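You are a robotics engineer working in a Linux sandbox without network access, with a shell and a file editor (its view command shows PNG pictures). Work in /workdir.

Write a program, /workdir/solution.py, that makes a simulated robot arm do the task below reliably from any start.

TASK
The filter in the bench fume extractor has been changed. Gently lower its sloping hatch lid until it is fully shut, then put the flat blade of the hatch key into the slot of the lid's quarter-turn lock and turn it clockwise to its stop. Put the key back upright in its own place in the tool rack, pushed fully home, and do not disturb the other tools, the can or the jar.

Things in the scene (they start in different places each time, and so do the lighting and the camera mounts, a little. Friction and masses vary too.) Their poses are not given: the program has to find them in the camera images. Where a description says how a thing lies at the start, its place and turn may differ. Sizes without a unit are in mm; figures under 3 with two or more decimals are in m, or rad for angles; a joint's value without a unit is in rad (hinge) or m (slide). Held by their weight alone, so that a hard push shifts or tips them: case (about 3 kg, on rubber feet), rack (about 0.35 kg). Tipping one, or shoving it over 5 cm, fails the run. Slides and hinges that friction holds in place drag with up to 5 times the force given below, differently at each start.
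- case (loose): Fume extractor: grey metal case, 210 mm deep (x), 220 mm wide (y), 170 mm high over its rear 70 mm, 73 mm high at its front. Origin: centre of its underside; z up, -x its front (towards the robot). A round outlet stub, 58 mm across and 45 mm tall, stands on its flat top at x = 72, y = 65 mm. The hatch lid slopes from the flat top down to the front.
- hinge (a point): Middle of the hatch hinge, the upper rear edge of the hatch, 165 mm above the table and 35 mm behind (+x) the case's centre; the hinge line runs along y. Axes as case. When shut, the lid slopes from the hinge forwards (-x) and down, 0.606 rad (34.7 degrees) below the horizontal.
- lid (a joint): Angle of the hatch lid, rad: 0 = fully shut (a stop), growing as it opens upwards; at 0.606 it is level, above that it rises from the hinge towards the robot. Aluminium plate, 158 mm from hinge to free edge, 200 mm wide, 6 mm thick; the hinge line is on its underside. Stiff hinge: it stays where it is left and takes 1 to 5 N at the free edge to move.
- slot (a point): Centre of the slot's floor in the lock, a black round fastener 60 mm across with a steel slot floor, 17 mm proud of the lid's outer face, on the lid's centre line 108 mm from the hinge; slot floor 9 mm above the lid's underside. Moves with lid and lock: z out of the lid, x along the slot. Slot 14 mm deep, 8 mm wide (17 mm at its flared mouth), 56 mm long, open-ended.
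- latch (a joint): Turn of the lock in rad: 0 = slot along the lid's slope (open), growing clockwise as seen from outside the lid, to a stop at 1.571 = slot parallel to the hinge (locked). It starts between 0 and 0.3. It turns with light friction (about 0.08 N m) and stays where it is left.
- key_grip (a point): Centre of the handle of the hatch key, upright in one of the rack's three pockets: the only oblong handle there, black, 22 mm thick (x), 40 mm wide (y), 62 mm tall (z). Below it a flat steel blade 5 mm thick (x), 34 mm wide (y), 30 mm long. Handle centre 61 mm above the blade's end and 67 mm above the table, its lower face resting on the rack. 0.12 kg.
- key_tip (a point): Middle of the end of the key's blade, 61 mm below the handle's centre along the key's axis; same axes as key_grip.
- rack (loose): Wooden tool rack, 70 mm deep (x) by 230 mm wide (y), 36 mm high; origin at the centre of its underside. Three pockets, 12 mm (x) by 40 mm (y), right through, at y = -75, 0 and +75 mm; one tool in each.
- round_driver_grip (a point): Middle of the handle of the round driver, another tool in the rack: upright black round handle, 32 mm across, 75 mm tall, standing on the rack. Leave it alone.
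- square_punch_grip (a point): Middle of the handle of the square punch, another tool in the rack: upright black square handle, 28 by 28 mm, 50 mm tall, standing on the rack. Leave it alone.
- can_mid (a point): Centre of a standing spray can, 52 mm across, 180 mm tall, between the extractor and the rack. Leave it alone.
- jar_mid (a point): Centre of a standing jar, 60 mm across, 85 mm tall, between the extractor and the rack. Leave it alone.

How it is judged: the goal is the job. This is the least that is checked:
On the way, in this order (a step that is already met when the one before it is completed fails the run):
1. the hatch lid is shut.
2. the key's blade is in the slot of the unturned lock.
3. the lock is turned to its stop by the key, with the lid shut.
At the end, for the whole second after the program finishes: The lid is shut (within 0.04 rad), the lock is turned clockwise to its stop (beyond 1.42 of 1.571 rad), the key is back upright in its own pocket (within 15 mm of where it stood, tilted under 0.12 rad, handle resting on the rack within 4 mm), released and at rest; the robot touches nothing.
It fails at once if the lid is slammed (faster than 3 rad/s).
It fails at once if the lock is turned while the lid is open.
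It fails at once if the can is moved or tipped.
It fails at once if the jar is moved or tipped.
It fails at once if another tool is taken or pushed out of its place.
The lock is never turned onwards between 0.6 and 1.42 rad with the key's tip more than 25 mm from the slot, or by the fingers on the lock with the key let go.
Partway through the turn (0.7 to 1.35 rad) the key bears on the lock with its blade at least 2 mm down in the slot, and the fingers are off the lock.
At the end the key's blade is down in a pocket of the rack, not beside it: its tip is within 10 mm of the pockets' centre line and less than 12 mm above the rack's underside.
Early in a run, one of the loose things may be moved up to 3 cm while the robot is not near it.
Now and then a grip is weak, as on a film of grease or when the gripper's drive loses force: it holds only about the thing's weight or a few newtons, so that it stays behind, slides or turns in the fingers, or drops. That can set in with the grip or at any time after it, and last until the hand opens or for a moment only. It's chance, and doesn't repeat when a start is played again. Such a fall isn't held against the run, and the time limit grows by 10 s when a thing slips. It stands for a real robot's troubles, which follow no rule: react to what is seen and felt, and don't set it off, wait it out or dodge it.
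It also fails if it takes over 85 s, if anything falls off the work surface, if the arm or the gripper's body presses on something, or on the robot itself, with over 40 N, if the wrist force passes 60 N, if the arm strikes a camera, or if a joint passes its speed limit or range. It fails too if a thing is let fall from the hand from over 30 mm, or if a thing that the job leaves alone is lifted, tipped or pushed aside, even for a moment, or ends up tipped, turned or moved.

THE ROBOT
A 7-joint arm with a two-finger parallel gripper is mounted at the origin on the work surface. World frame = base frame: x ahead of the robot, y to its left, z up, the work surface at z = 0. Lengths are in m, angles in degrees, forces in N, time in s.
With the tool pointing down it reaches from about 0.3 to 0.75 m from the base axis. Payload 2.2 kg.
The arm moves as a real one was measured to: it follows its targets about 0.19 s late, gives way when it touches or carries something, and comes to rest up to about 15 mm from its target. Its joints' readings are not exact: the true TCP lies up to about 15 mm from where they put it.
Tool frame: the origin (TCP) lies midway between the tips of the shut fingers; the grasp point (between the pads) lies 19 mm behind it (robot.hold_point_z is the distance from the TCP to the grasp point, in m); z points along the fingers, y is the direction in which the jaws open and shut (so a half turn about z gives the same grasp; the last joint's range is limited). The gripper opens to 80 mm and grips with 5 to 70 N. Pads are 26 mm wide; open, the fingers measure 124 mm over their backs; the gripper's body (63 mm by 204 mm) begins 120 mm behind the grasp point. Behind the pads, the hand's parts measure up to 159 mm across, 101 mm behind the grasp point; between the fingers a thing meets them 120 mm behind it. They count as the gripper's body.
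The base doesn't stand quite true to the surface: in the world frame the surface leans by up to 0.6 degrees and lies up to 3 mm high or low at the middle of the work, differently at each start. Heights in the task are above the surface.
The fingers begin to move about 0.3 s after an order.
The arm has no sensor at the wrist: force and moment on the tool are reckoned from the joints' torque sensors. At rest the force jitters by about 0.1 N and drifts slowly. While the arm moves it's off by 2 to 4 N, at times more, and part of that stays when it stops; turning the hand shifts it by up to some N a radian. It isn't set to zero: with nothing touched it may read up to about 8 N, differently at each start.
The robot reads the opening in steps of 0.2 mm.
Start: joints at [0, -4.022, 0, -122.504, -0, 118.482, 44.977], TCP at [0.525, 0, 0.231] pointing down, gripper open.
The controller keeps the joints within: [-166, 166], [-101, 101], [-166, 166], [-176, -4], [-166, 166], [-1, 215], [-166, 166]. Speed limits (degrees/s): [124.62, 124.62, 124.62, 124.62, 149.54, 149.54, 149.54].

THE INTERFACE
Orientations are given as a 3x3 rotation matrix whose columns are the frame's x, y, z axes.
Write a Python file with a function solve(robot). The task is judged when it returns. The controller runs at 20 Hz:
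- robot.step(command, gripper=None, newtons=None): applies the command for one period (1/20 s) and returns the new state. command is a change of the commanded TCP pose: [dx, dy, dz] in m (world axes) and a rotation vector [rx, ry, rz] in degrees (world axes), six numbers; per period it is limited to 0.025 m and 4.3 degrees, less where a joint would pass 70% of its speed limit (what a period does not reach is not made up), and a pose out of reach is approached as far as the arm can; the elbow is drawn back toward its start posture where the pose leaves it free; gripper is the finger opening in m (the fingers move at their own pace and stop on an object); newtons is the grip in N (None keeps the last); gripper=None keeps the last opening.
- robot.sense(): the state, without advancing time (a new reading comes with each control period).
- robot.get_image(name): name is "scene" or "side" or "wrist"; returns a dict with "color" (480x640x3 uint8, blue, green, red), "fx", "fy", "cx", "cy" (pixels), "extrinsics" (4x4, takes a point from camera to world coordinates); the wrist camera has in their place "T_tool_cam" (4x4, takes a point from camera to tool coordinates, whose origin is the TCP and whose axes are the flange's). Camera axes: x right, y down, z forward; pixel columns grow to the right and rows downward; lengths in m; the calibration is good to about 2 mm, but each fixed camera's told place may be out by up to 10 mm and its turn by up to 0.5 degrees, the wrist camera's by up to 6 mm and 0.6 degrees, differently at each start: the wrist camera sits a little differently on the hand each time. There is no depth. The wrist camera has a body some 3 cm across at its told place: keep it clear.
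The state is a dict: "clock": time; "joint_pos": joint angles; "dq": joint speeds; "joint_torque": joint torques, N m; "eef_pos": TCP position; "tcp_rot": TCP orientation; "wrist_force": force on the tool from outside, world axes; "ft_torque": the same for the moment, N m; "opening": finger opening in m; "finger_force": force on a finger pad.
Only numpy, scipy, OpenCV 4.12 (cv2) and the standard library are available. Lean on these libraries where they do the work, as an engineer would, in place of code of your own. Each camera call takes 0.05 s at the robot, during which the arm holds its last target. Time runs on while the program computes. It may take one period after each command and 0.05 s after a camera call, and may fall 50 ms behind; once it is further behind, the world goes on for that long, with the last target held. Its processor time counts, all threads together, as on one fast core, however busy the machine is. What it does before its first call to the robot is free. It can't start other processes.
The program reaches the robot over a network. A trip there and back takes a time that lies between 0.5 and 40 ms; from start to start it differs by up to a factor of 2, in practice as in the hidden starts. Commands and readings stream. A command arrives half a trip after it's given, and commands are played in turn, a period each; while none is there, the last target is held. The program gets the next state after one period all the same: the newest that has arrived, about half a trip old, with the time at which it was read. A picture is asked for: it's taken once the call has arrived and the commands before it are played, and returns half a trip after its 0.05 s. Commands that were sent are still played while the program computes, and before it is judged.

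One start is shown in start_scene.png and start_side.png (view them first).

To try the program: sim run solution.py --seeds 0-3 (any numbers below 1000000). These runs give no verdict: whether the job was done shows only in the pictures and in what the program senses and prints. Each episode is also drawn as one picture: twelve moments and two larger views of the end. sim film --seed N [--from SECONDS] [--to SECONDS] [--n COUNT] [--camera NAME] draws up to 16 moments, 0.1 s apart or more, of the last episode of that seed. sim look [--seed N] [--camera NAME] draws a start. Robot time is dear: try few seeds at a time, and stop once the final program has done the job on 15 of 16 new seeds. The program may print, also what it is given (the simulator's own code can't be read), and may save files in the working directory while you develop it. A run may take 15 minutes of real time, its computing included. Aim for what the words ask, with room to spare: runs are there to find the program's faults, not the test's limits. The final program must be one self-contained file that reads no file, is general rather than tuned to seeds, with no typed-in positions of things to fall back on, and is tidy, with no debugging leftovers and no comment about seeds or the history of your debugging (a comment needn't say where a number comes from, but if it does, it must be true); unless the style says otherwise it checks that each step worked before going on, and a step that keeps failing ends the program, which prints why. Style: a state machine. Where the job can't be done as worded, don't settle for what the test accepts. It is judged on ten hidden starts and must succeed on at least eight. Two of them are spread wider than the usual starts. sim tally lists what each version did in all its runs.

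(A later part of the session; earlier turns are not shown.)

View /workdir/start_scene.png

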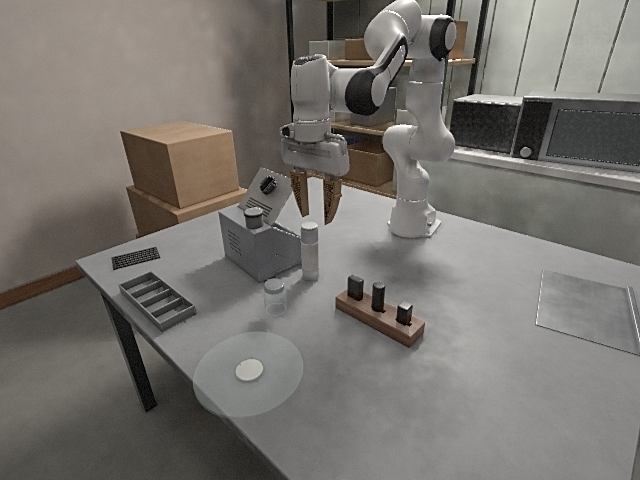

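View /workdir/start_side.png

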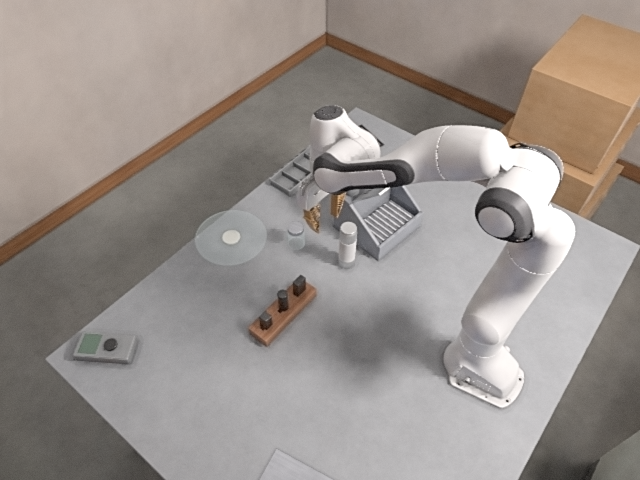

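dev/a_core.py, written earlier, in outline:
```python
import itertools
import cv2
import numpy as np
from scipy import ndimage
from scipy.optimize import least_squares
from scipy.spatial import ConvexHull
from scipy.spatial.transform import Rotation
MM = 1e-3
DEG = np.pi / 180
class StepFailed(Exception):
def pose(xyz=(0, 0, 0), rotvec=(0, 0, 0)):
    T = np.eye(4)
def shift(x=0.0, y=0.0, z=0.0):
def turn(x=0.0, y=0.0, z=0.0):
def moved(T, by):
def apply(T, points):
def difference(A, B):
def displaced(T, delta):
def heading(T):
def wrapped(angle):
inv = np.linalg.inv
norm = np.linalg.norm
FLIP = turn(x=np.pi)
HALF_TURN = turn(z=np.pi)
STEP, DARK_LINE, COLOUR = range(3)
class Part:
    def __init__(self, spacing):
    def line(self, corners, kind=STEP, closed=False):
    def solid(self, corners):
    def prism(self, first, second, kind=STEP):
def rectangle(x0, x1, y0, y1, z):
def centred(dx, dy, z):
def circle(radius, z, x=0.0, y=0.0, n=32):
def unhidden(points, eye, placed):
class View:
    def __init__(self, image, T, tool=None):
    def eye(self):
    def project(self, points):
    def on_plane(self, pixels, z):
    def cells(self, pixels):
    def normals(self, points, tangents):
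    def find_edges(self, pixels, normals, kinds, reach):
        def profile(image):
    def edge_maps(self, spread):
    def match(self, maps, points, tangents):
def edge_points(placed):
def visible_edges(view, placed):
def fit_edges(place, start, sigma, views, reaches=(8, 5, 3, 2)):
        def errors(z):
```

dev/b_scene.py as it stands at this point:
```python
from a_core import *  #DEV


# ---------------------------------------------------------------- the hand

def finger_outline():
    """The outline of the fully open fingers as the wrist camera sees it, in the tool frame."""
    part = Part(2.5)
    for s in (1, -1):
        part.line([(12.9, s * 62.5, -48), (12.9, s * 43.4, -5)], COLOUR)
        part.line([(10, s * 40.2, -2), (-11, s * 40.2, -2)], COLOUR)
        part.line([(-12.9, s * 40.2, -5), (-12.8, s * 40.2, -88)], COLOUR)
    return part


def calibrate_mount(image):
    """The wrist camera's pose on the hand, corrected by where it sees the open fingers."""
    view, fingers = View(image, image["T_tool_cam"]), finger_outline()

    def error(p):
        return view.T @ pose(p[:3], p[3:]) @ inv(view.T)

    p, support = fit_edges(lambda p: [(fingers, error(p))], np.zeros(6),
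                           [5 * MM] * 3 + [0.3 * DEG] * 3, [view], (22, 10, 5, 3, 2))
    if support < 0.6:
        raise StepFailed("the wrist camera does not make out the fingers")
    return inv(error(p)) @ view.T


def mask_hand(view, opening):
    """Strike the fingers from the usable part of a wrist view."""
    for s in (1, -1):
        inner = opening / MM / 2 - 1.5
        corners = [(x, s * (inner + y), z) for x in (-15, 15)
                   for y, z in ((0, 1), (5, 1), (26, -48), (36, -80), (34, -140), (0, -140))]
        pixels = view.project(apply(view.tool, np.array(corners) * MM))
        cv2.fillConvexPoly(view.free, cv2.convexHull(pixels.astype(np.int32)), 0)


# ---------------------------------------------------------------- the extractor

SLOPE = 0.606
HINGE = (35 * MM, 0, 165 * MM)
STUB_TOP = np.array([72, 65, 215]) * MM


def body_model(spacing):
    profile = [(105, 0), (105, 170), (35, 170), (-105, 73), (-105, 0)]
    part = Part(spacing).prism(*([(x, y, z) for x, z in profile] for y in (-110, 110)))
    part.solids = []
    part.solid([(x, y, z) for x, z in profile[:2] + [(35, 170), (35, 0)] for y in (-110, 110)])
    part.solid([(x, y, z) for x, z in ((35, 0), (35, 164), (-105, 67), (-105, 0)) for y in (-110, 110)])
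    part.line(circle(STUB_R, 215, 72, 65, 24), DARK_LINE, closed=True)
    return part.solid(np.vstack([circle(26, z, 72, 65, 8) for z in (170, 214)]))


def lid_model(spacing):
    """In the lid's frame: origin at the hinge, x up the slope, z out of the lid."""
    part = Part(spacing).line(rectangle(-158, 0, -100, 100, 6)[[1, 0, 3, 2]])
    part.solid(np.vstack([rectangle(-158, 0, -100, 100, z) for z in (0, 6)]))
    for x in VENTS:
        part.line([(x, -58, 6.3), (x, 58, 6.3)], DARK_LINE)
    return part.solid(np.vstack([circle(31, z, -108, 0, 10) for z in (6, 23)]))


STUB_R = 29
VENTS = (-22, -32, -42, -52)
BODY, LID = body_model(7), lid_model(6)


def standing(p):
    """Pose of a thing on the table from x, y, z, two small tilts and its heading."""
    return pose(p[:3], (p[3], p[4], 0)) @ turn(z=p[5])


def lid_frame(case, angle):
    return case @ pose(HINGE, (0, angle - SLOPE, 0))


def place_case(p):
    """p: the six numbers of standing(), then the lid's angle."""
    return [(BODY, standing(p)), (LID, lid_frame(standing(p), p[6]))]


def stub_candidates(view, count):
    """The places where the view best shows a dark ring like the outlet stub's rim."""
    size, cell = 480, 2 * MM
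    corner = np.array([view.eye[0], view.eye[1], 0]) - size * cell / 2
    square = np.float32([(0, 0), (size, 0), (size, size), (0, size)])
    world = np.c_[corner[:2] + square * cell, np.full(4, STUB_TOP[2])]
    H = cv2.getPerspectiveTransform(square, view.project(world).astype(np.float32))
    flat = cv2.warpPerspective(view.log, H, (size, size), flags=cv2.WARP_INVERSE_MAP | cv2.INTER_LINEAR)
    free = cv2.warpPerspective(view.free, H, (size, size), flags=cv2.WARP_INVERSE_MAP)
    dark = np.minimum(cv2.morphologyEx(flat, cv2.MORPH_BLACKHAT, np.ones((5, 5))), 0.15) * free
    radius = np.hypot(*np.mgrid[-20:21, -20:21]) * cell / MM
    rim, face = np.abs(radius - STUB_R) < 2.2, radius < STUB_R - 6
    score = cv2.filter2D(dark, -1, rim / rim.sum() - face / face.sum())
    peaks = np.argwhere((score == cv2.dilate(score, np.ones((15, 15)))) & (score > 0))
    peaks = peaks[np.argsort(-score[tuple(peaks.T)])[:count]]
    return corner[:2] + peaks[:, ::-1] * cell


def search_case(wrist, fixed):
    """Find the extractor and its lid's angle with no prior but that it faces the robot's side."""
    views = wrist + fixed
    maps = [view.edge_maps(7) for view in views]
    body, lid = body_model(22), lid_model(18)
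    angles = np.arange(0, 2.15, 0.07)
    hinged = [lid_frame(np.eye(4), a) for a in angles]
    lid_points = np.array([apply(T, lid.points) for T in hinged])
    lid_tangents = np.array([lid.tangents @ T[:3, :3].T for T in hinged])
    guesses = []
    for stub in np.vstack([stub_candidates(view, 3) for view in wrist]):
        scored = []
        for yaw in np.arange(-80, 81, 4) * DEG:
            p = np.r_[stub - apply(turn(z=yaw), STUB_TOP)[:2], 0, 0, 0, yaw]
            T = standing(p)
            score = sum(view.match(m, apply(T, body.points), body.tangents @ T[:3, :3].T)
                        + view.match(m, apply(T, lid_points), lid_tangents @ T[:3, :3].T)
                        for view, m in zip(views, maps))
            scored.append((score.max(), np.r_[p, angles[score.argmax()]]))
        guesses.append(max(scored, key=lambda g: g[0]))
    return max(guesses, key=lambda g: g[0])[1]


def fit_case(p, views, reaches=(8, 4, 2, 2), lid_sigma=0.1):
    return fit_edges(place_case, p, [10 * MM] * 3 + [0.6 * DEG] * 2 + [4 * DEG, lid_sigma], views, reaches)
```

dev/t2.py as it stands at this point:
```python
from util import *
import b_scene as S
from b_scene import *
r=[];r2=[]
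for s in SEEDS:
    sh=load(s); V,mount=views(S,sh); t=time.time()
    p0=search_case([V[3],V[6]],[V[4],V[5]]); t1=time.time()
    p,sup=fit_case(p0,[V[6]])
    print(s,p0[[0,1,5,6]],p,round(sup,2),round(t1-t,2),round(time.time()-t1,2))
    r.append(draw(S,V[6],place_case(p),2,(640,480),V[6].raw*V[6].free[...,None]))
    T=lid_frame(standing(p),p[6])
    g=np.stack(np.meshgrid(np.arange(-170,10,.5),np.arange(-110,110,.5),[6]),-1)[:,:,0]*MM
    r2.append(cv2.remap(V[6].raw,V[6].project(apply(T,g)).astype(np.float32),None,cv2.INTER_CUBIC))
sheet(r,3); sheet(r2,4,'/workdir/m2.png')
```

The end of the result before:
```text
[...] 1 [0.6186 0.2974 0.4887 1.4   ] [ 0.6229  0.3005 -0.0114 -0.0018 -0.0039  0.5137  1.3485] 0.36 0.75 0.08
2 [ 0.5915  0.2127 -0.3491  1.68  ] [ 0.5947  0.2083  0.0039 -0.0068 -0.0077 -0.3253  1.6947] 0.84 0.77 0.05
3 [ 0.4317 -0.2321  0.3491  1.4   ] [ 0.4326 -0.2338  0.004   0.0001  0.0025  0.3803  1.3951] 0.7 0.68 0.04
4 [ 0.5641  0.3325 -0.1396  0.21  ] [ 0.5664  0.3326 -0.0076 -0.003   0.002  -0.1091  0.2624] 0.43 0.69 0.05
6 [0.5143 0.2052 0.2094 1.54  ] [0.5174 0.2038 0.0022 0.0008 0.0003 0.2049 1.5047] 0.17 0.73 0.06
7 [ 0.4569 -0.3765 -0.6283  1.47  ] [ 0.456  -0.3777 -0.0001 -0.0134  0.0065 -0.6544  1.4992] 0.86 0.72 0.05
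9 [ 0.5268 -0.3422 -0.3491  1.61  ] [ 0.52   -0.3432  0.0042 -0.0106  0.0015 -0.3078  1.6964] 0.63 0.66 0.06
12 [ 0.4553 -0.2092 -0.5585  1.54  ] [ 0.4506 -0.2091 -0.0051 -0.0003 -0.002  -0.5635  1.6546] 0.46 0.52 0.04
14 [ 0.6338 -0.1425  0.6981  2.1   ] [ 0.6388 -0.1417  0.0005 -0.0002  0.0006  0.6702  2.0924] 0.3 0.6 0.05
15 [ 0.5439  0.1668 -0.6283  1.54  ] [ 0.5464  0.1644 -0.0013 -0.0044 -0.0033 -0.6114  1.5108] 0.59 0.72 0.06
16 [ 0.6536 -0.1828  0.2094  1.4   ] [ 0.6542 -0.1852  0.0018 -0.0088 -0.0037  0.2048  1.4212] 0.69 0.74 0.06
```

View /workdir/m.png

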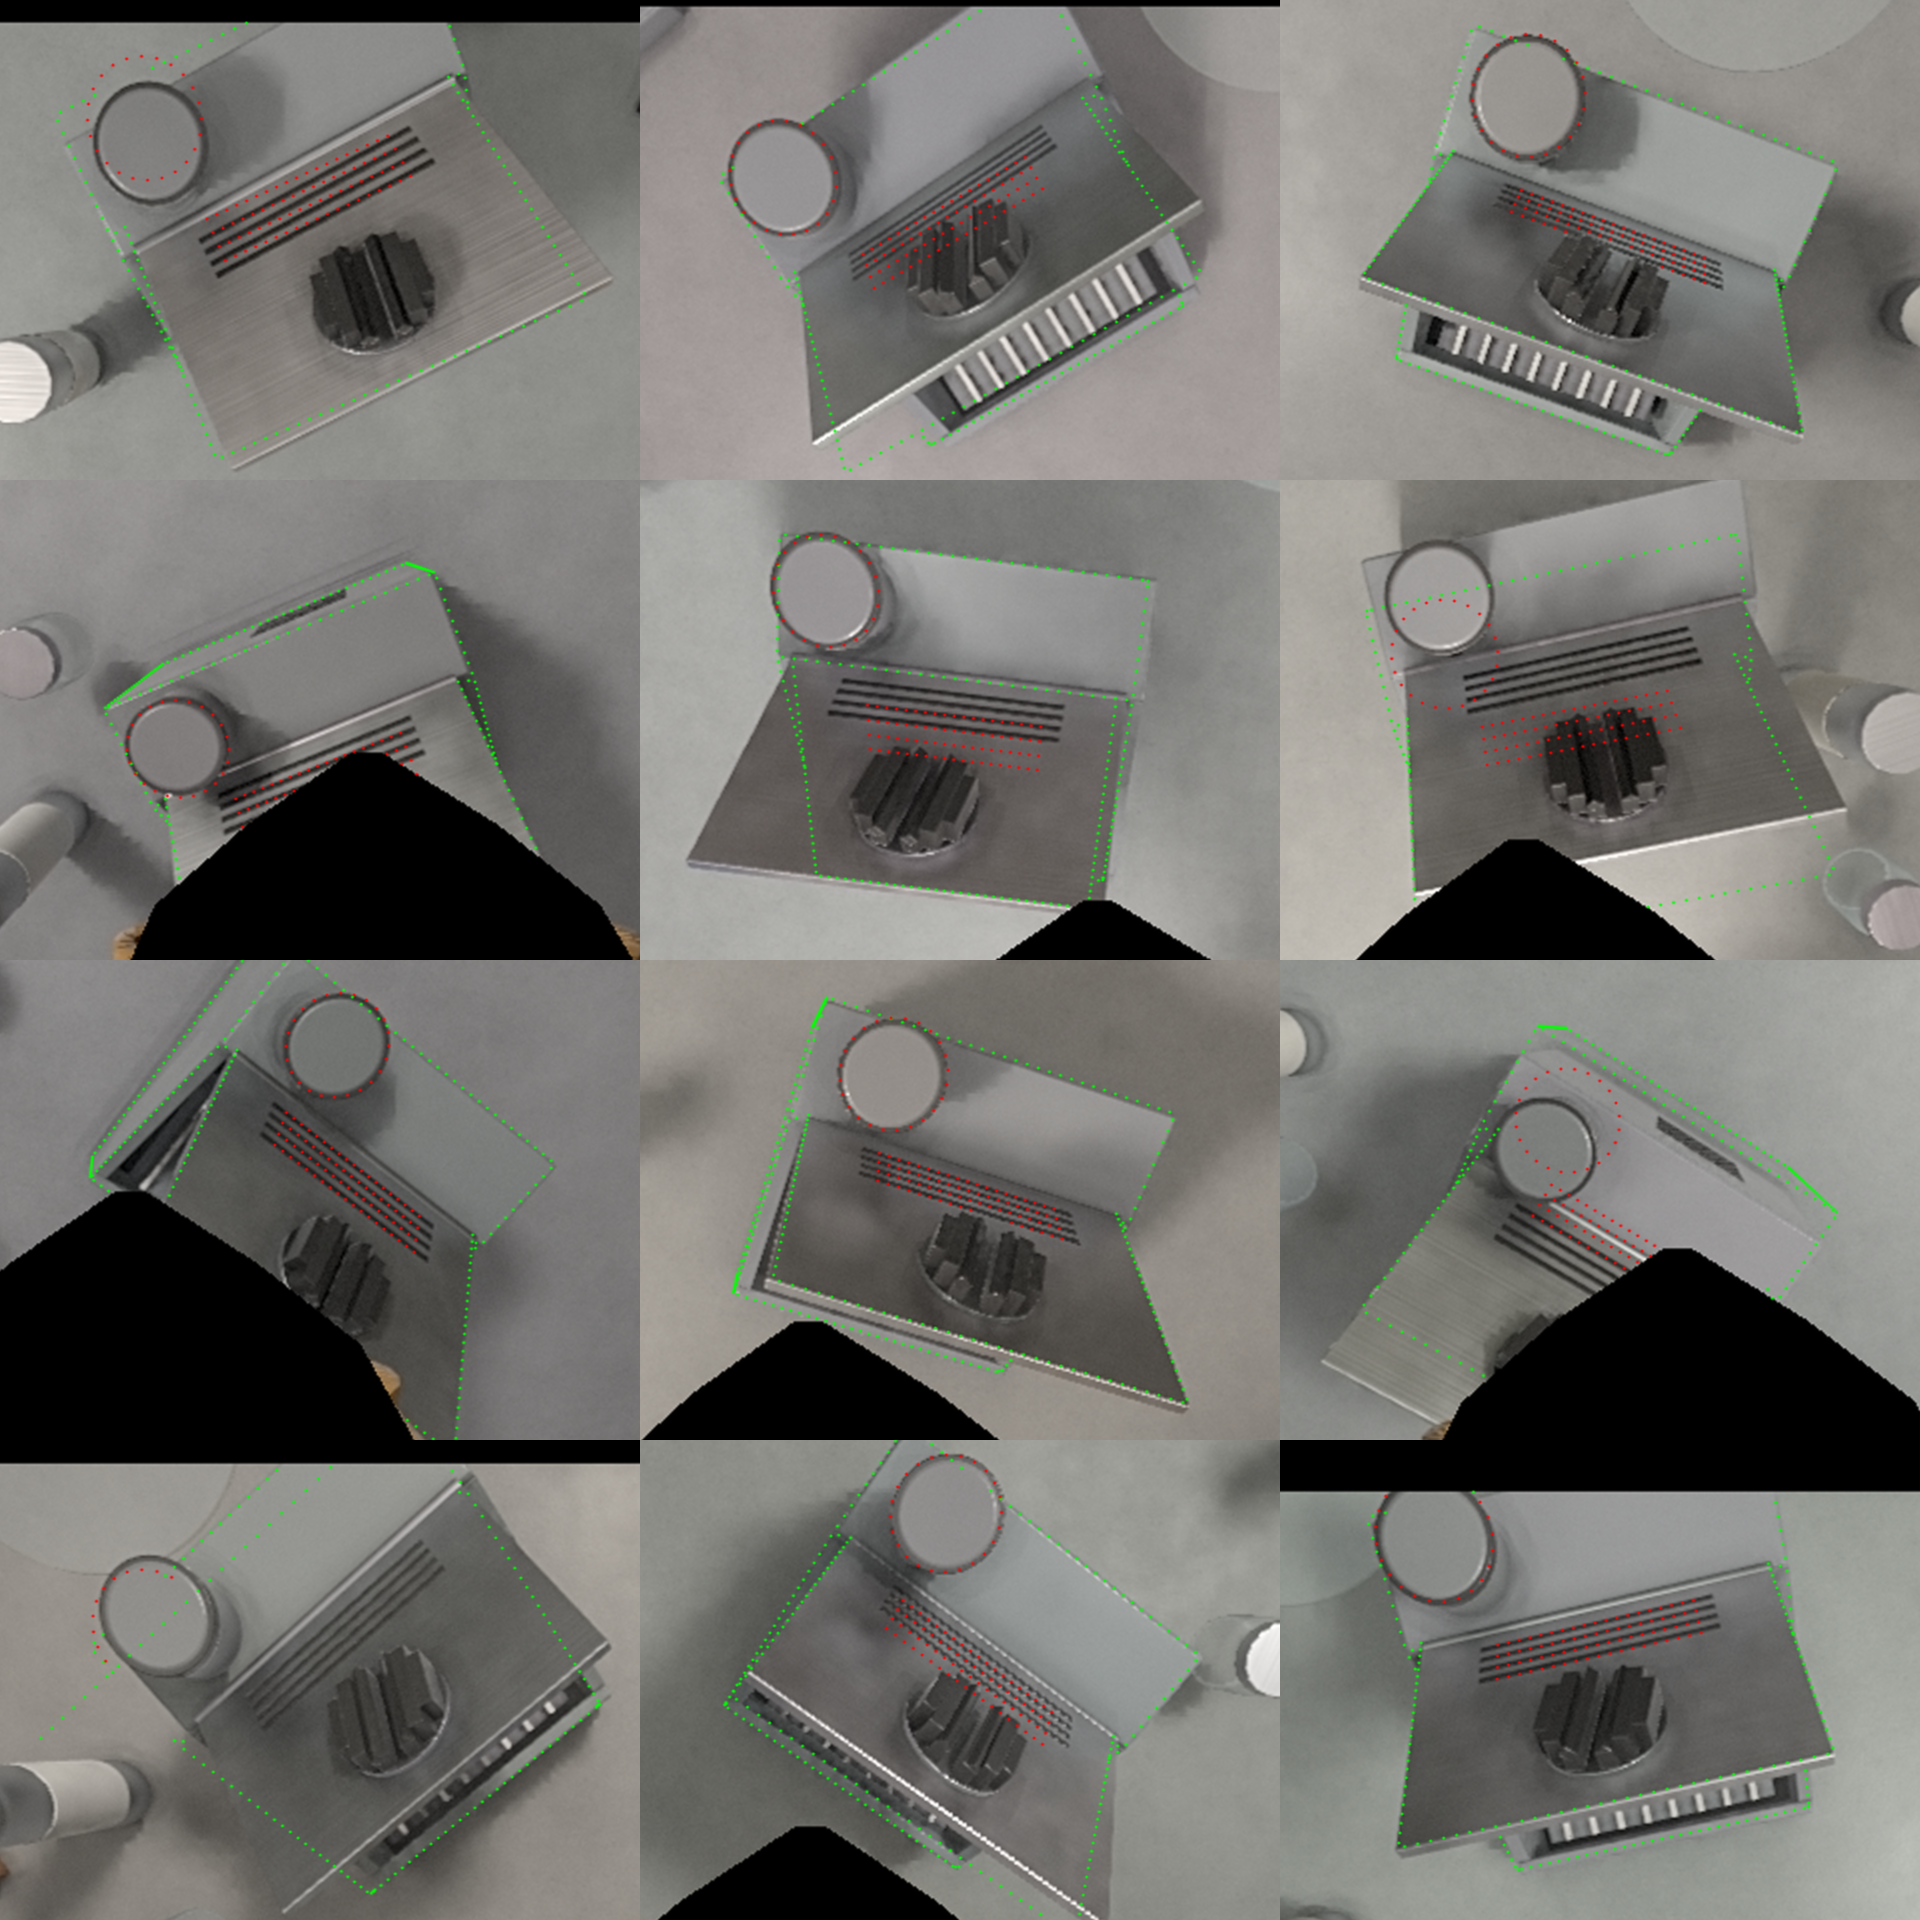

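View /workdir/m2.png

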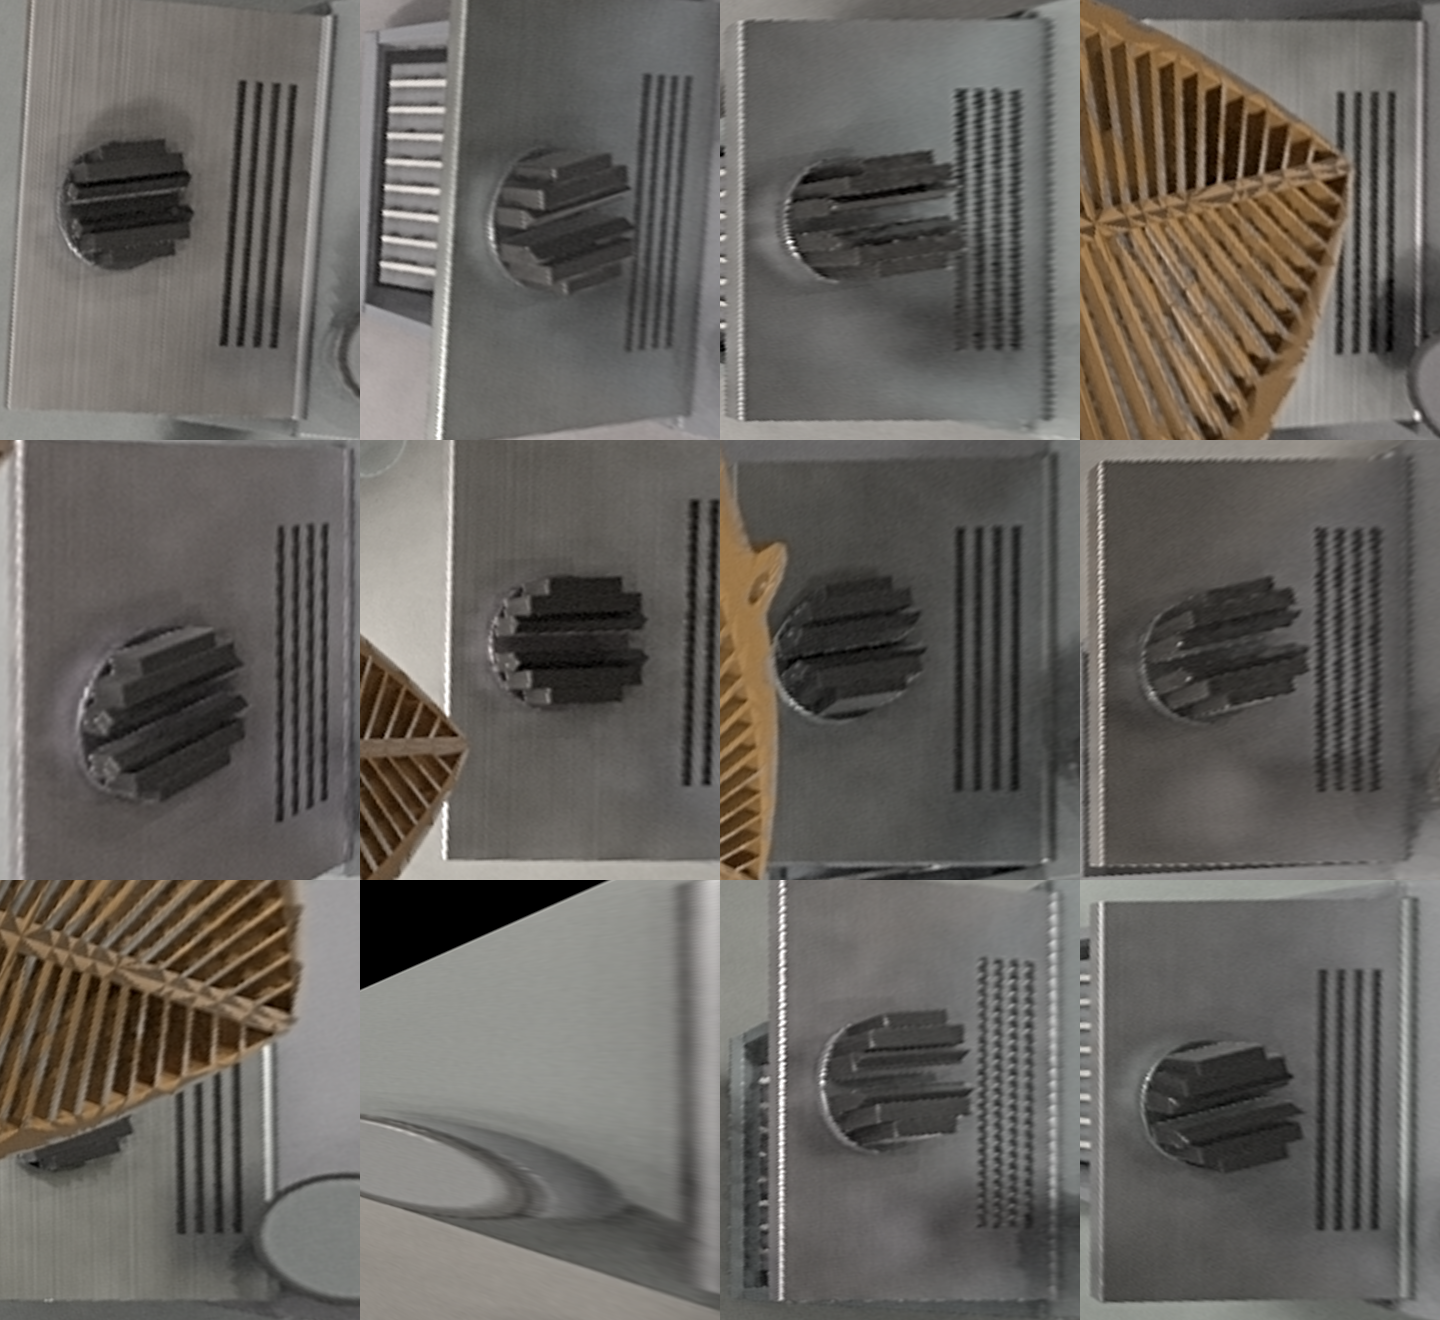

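```bash
cd /workdir/dev; python3 - <<'E'
s=open('b_scene.py').read()
a=s.index("def search_case"); b=s.index("def fit_case")
s=s[:a]+'''def darkness(view):
    """How much darker than its wider surroundings each place of the picture is."""
    return (cv2.blur(view.log, (91, 91)) - cv2.blur(view.log, (9, 9))).clip(0, 0.5) * view.free


def search_case(wrist, fixed):
    """Find the extractor and its lid's angle in views that were taken at the same moment."""
    views = [wrist] + fixed
    maps = [wrist.edge_maps(5)] + [view.edge_maps(9) for view in fixed]
    dark = [darkness(view) for view in views]
    body, lid = body_model(22), lid_model(18)
    yaws, angles = np.arange(-81, 82, 3) * DEG, np.arange(0, 2.15, 0.05)
    hinged = [lid_frame(np.eye(4), a) for a in angles]
    lid_points = np.array([apply(T, lid.points) for T in hinged])
    lid_tangents = np.array([lid.tangents @ T[:3, :3].T for T in hinged])
    lock_points = np.array([apply(T, circle(17, 16, -108, 0, 6) * MM) for T in hinged])
    guesses = []
    for stub in stub_candidates(wrist, 2):
        places = [np.r_[stub - apply(turn(z=yaw), STUB_TOP)[:2], 0, 0, 0, yaw] for yaw in yaws]
        score = np.zeros((len(yaws), len(angles)))
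        for row, T in zip(score, map(standing, places)):
            for view, m, d, weight in zip(views, maps, dark, (2, 1, 1)):
                row += weight * (view.match(m, apply(T, body.points), body.tangents @ T[:3, :3].T)
                                 + view.match(m, apply(T, lid_points), lid_tangents @ T[:3, :3].T)
                                 + 0.5 * d[view.cells(view.project(apply(T, lock_points)))].mean(1))
        guesses += [(score[i, j], np.r_[places[i], angles[j]])
                    for i, j in np.argwhere(score == ndimage.maximum_filter(score, 3))]
    guesses.sort(key=lambda g: -g[0])
    return max((fit_case(p, [wrist]) for _, p in guesses[:4]), key=lambda f: f[1])


'''+s[b:]
s=s.replace("(-22, -32, -42, -52)","(-22, -31.3, -40.7, -50)").replace("(x, -58, 6.3), (x, 58, 6.3)","(x, -64, 6.3), (x, 64, 6.3)").replace("STUB_R = 29","STUB_R = 28.5")
open('b_scene.py','w').write(s)
s=open('t2.py').read()
s=s.replace("p0=search_case([V[3],V[6]],[V[4],V[5]])","p0,_=search_case(V[6],[V[7],V[8]])")
open('t2.py','w').write(s)
E
python3 t2.py
```

View /workdir/m.png

```text
0 [ 0.643  -0.2857  0.4633  1.2405] [ 0.6433 -0.2858  0.0064 -0.0022 -0.0046  0.4635  1.2423] 0.82 0.38 0.02
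1 [0.6256 0.2933 0.5571 1.5591] [ 0.6259  0.292   0.0007 -0.016  -0.0043  0.5573  1.5573] 0.85 0.35 0.03
2 [ 0.5947  0.2082 -0.3249  1.6996] [ 0.5953  0.2077  0.0039 -0.0107 -0.0138 -0.3248  1.7049] 0.88 0.36 0.03
3 [ 0.4331 -0.2341  0.3877  1.5726] [ 0.4332 -0.2346 -0.0033 -0.0101  0.0031  0.3885  1.5652] 0.85 0.34 0.02
4 [ 0.5674  0.3278 -0.1102  1.4619] [ 0.5675  0.3265  0.0033 -0.0109 -0.0019 -0.1083  1.4656] 0.79 0.36 0.03
6 [0.5503 0.2033 0.2245 1.4967] [ 0.5508  0.2024  0.0057 -0.0103 -0.0056  0.2262  1.4985] 0.85 0.39 0.03
7 [ 0.4561 -0.3776 -0.6506  1.4877] [ 0.456  -0.3787  0.0011 -0.0194  0.005  -0.651   1.4933] 0.91 0.38 0.03
9 [ 0.5195 -0.3429 -0.3072  1.7012] [ 0.5192 -0.3447  0.0043 -0.0194  0.003  -0.3063  1.7021] 0.69 0.36 0.04
12 [ 0.4288 -0.1904 -0.5986  1.5048] [ 0.427  -0.1895 -0.0061  0.0016  0.0026 -0.5831  1.5759] 0.44 0.34 0.03
14 [ 0.6477 -0.1473  0.6671  1.2722] [ 0.6485 -0.1477  0.     -0.0112 -0.0069  0.668   1.2721] 0.69 0.35 0.03
15 [ 0.5468  0.1637 -0.6092  1.6279] [ 0.5472  0.1634  0.0016 -0.0054 -0.0067 -0.6093  1.6317] 0.82 0.36 0.03
16 [ 0.6536 -0.1857  0.2063  1.425 ] [ 0.6541 -0.1876  0.0026 -0.0197 -0.0061  0.2063  1.4265] 0.84 0.38 0.03
```

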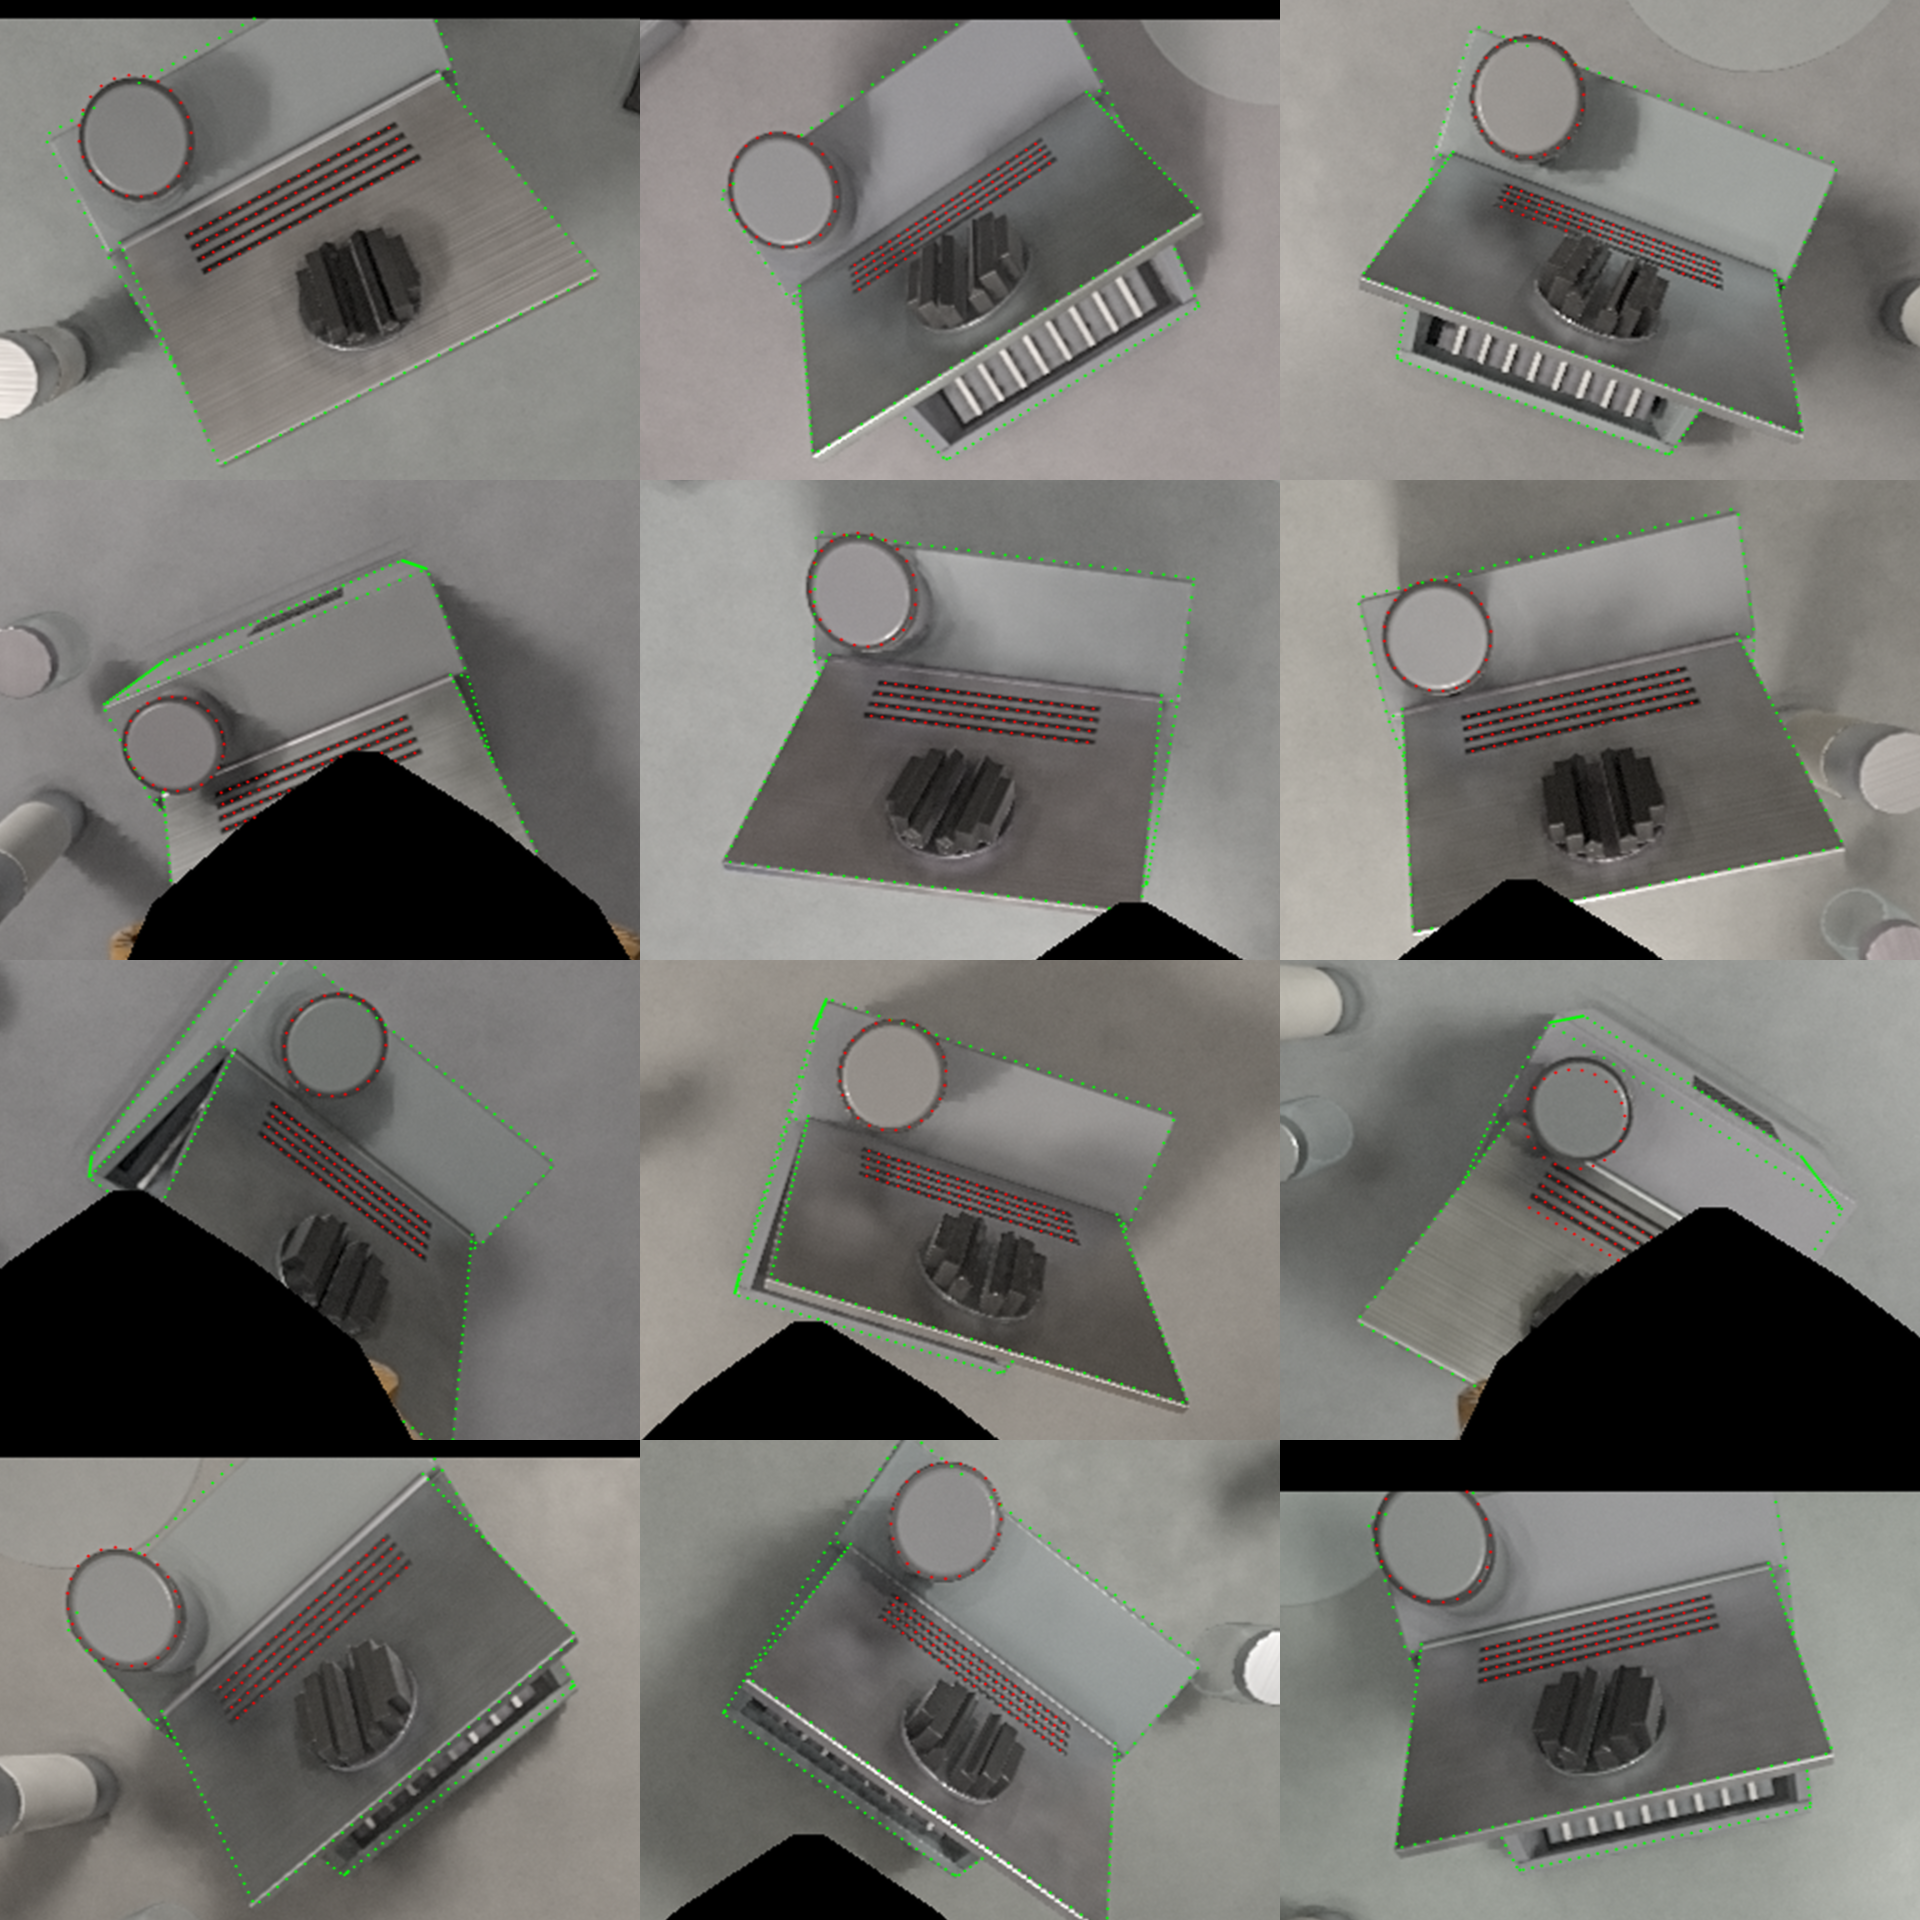

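```bash
cd /workdir/dev; cat > kin.py <<'E'
from a_core import *
DH=[(0,.333,0),(0,0,-90),(0,.316,90),(.0825,0,90),(-.0825,.384,-90),(0,0,90),(.088,0,90)]
Q0=np.radians([0,-4.022,0,-122.504,0,118.482,44.977])
def fk(q,L=None):
    T=np.eye(4);F=[]
    for (a,d,al),t in zip(DH,q):
        T=T@turn(x=al*DEG)@shift(a)@turn(z=t)@shift(z=d);F.append(T)
    T=T@shift(z=TL if L is None else L)@turn(z=-np.pi/4)
    J=np.array([np.r_[np.cross(f[:3,2],T[:3,3]-f[:3,3]),f[:3,2]] for f in F]).T
    return T,J
TL=fk(Q0,0)[0][2,3]-.231
def track(q,G,n=40):
    T0=fk(q)[0];d=difference(G,T0)
    for u in np.r_[np.linspace(0,1,n),np.ones(10)]:
        T,J=fk(q);P=J.T@inv(J@J.T+1e-4*np.eye(6))
        q=q+P@difference(displaced(T0,d*u),T)+(np.eye(7)-P@J)@(Q0-q)*.1
    return q,norm(difference(G,fk(q)[0])[:3])
if __name__=='__main__':
    from b_scene import *
    np.set_printoptions(precision=0,suppress=True,linewidth=170)
    print(TL,fk(Q0)[0][:3,3]*1000)
    for x,y in((.42,.15),(.42,.4),(.68,.15),(.66,.36)):
      for yaw in(-45,0,45):
        C=standing([x,y,0,0,0,yaw*DEG]);S=lid_frame(C,0)@shift(-.108,0,.009)
        q,e=track(Q0,S@shift(z=.06)@FLIP); q2,e=track(q,S@shift(z=.06)@turn(z=-1.7)@FLIP)
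        P=lid_frame(C,1.9)@shift(-.135,0,.03); G=pose(P[:3,3]+[0,0,.05])@turn(z=yaw*DEG)@turn(y=-15*DEG)@FLIP
        q3,e3=track(Q0,G)
        print(x,y,yaw,'az-yaw',round(np.degrees(np.arctan2(y,x))-yaw),np.degrees(q),np.degrees(q2[6]).round(),'| push',np.degrees(q3),round(e3*1000))
E
python3 kin.py
```

```text
0.31240010032501875 [525.  -0. 231.]
0.42 0.15 -45 az-yaw 65 [ -13.  -34.   66. -152.   -5.  135.  142.] 205.0 | push [  -3.  -27.   23. -128.   -3.  109.  110.] 0
0.42 0.15 0 az-yaw 20 [  19.  -57.   30. -187.    6.  161.   83.] 159.0 | push [   7.  -30.   12. -134.    2.  118.   63.] 0
0.42 0.15 45 az-yaw -25 [  21.  -53.  -32. -183.    2.  159.   -7.] 67.0 | push [  16.  -29.    1. -133.    8.  117.   14.] 0
0.42 0.4 -45 az-yaw 89 [  55.   22.   14. -103.  -38.  104.  175.] 270.0 | push [ 26.   4.  24. -97. -17.  99. 142.] 0
0.42 0.4 0 az-yaw 44 [ -11.  -32.   76. -150.   -2.  157.  113.] 174.0 | push [  20.   -4.   26. -108.  -10.  114.   94.] 0
0.42 0.4 45 az-yaw -1 [  47.  -19.   -3. -169.    7.  185.   37.] 94.0 | push [  21.   -6.   21. -112.    3.  121.   41.] 0
0.68 0.15 -45 az-yaw 57 [  30.   17.    2. -113.  -46.  129.  151.] 247.0 | push [ 18.  21.  -3. -74. -12. 102. 108.] 0
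0.68 0.15 0 az-yaw 12 [   3.    0.    7. -142.  -58.  173.  111.] 208.0 | push [ 10.  16.   4. -83.  -5. 114.  60.] 0
0.68 0.15 45 az-yaw -33 [  -1.    4.    4. -133.   56.  153.  -45.] 52.0 | push [  3.  18.  10. -81.   6. 111.  10.] 0
0.66 0.36 -45 az-yaw 74 [ 53.  38.  -6. -79. -33. 111. 152.] 242.0 | push [ 36.  49.  -9. -28.  -8.  81. 119.] 4
0.66 0.36 0 az-yaw 29 [  28.   11.    8. -125.  -56.  155.  128.] 224.0 | push [ 28.  31.   4. -60. -10. 104.  77.] 0
0.66 0.36 45 az-yaw -16 [   3.    9.   25. -132.   45.  170.  -16.] 79.0 | push [ 19.  30.  13. -63.  -2. 107.  30.] 0
```

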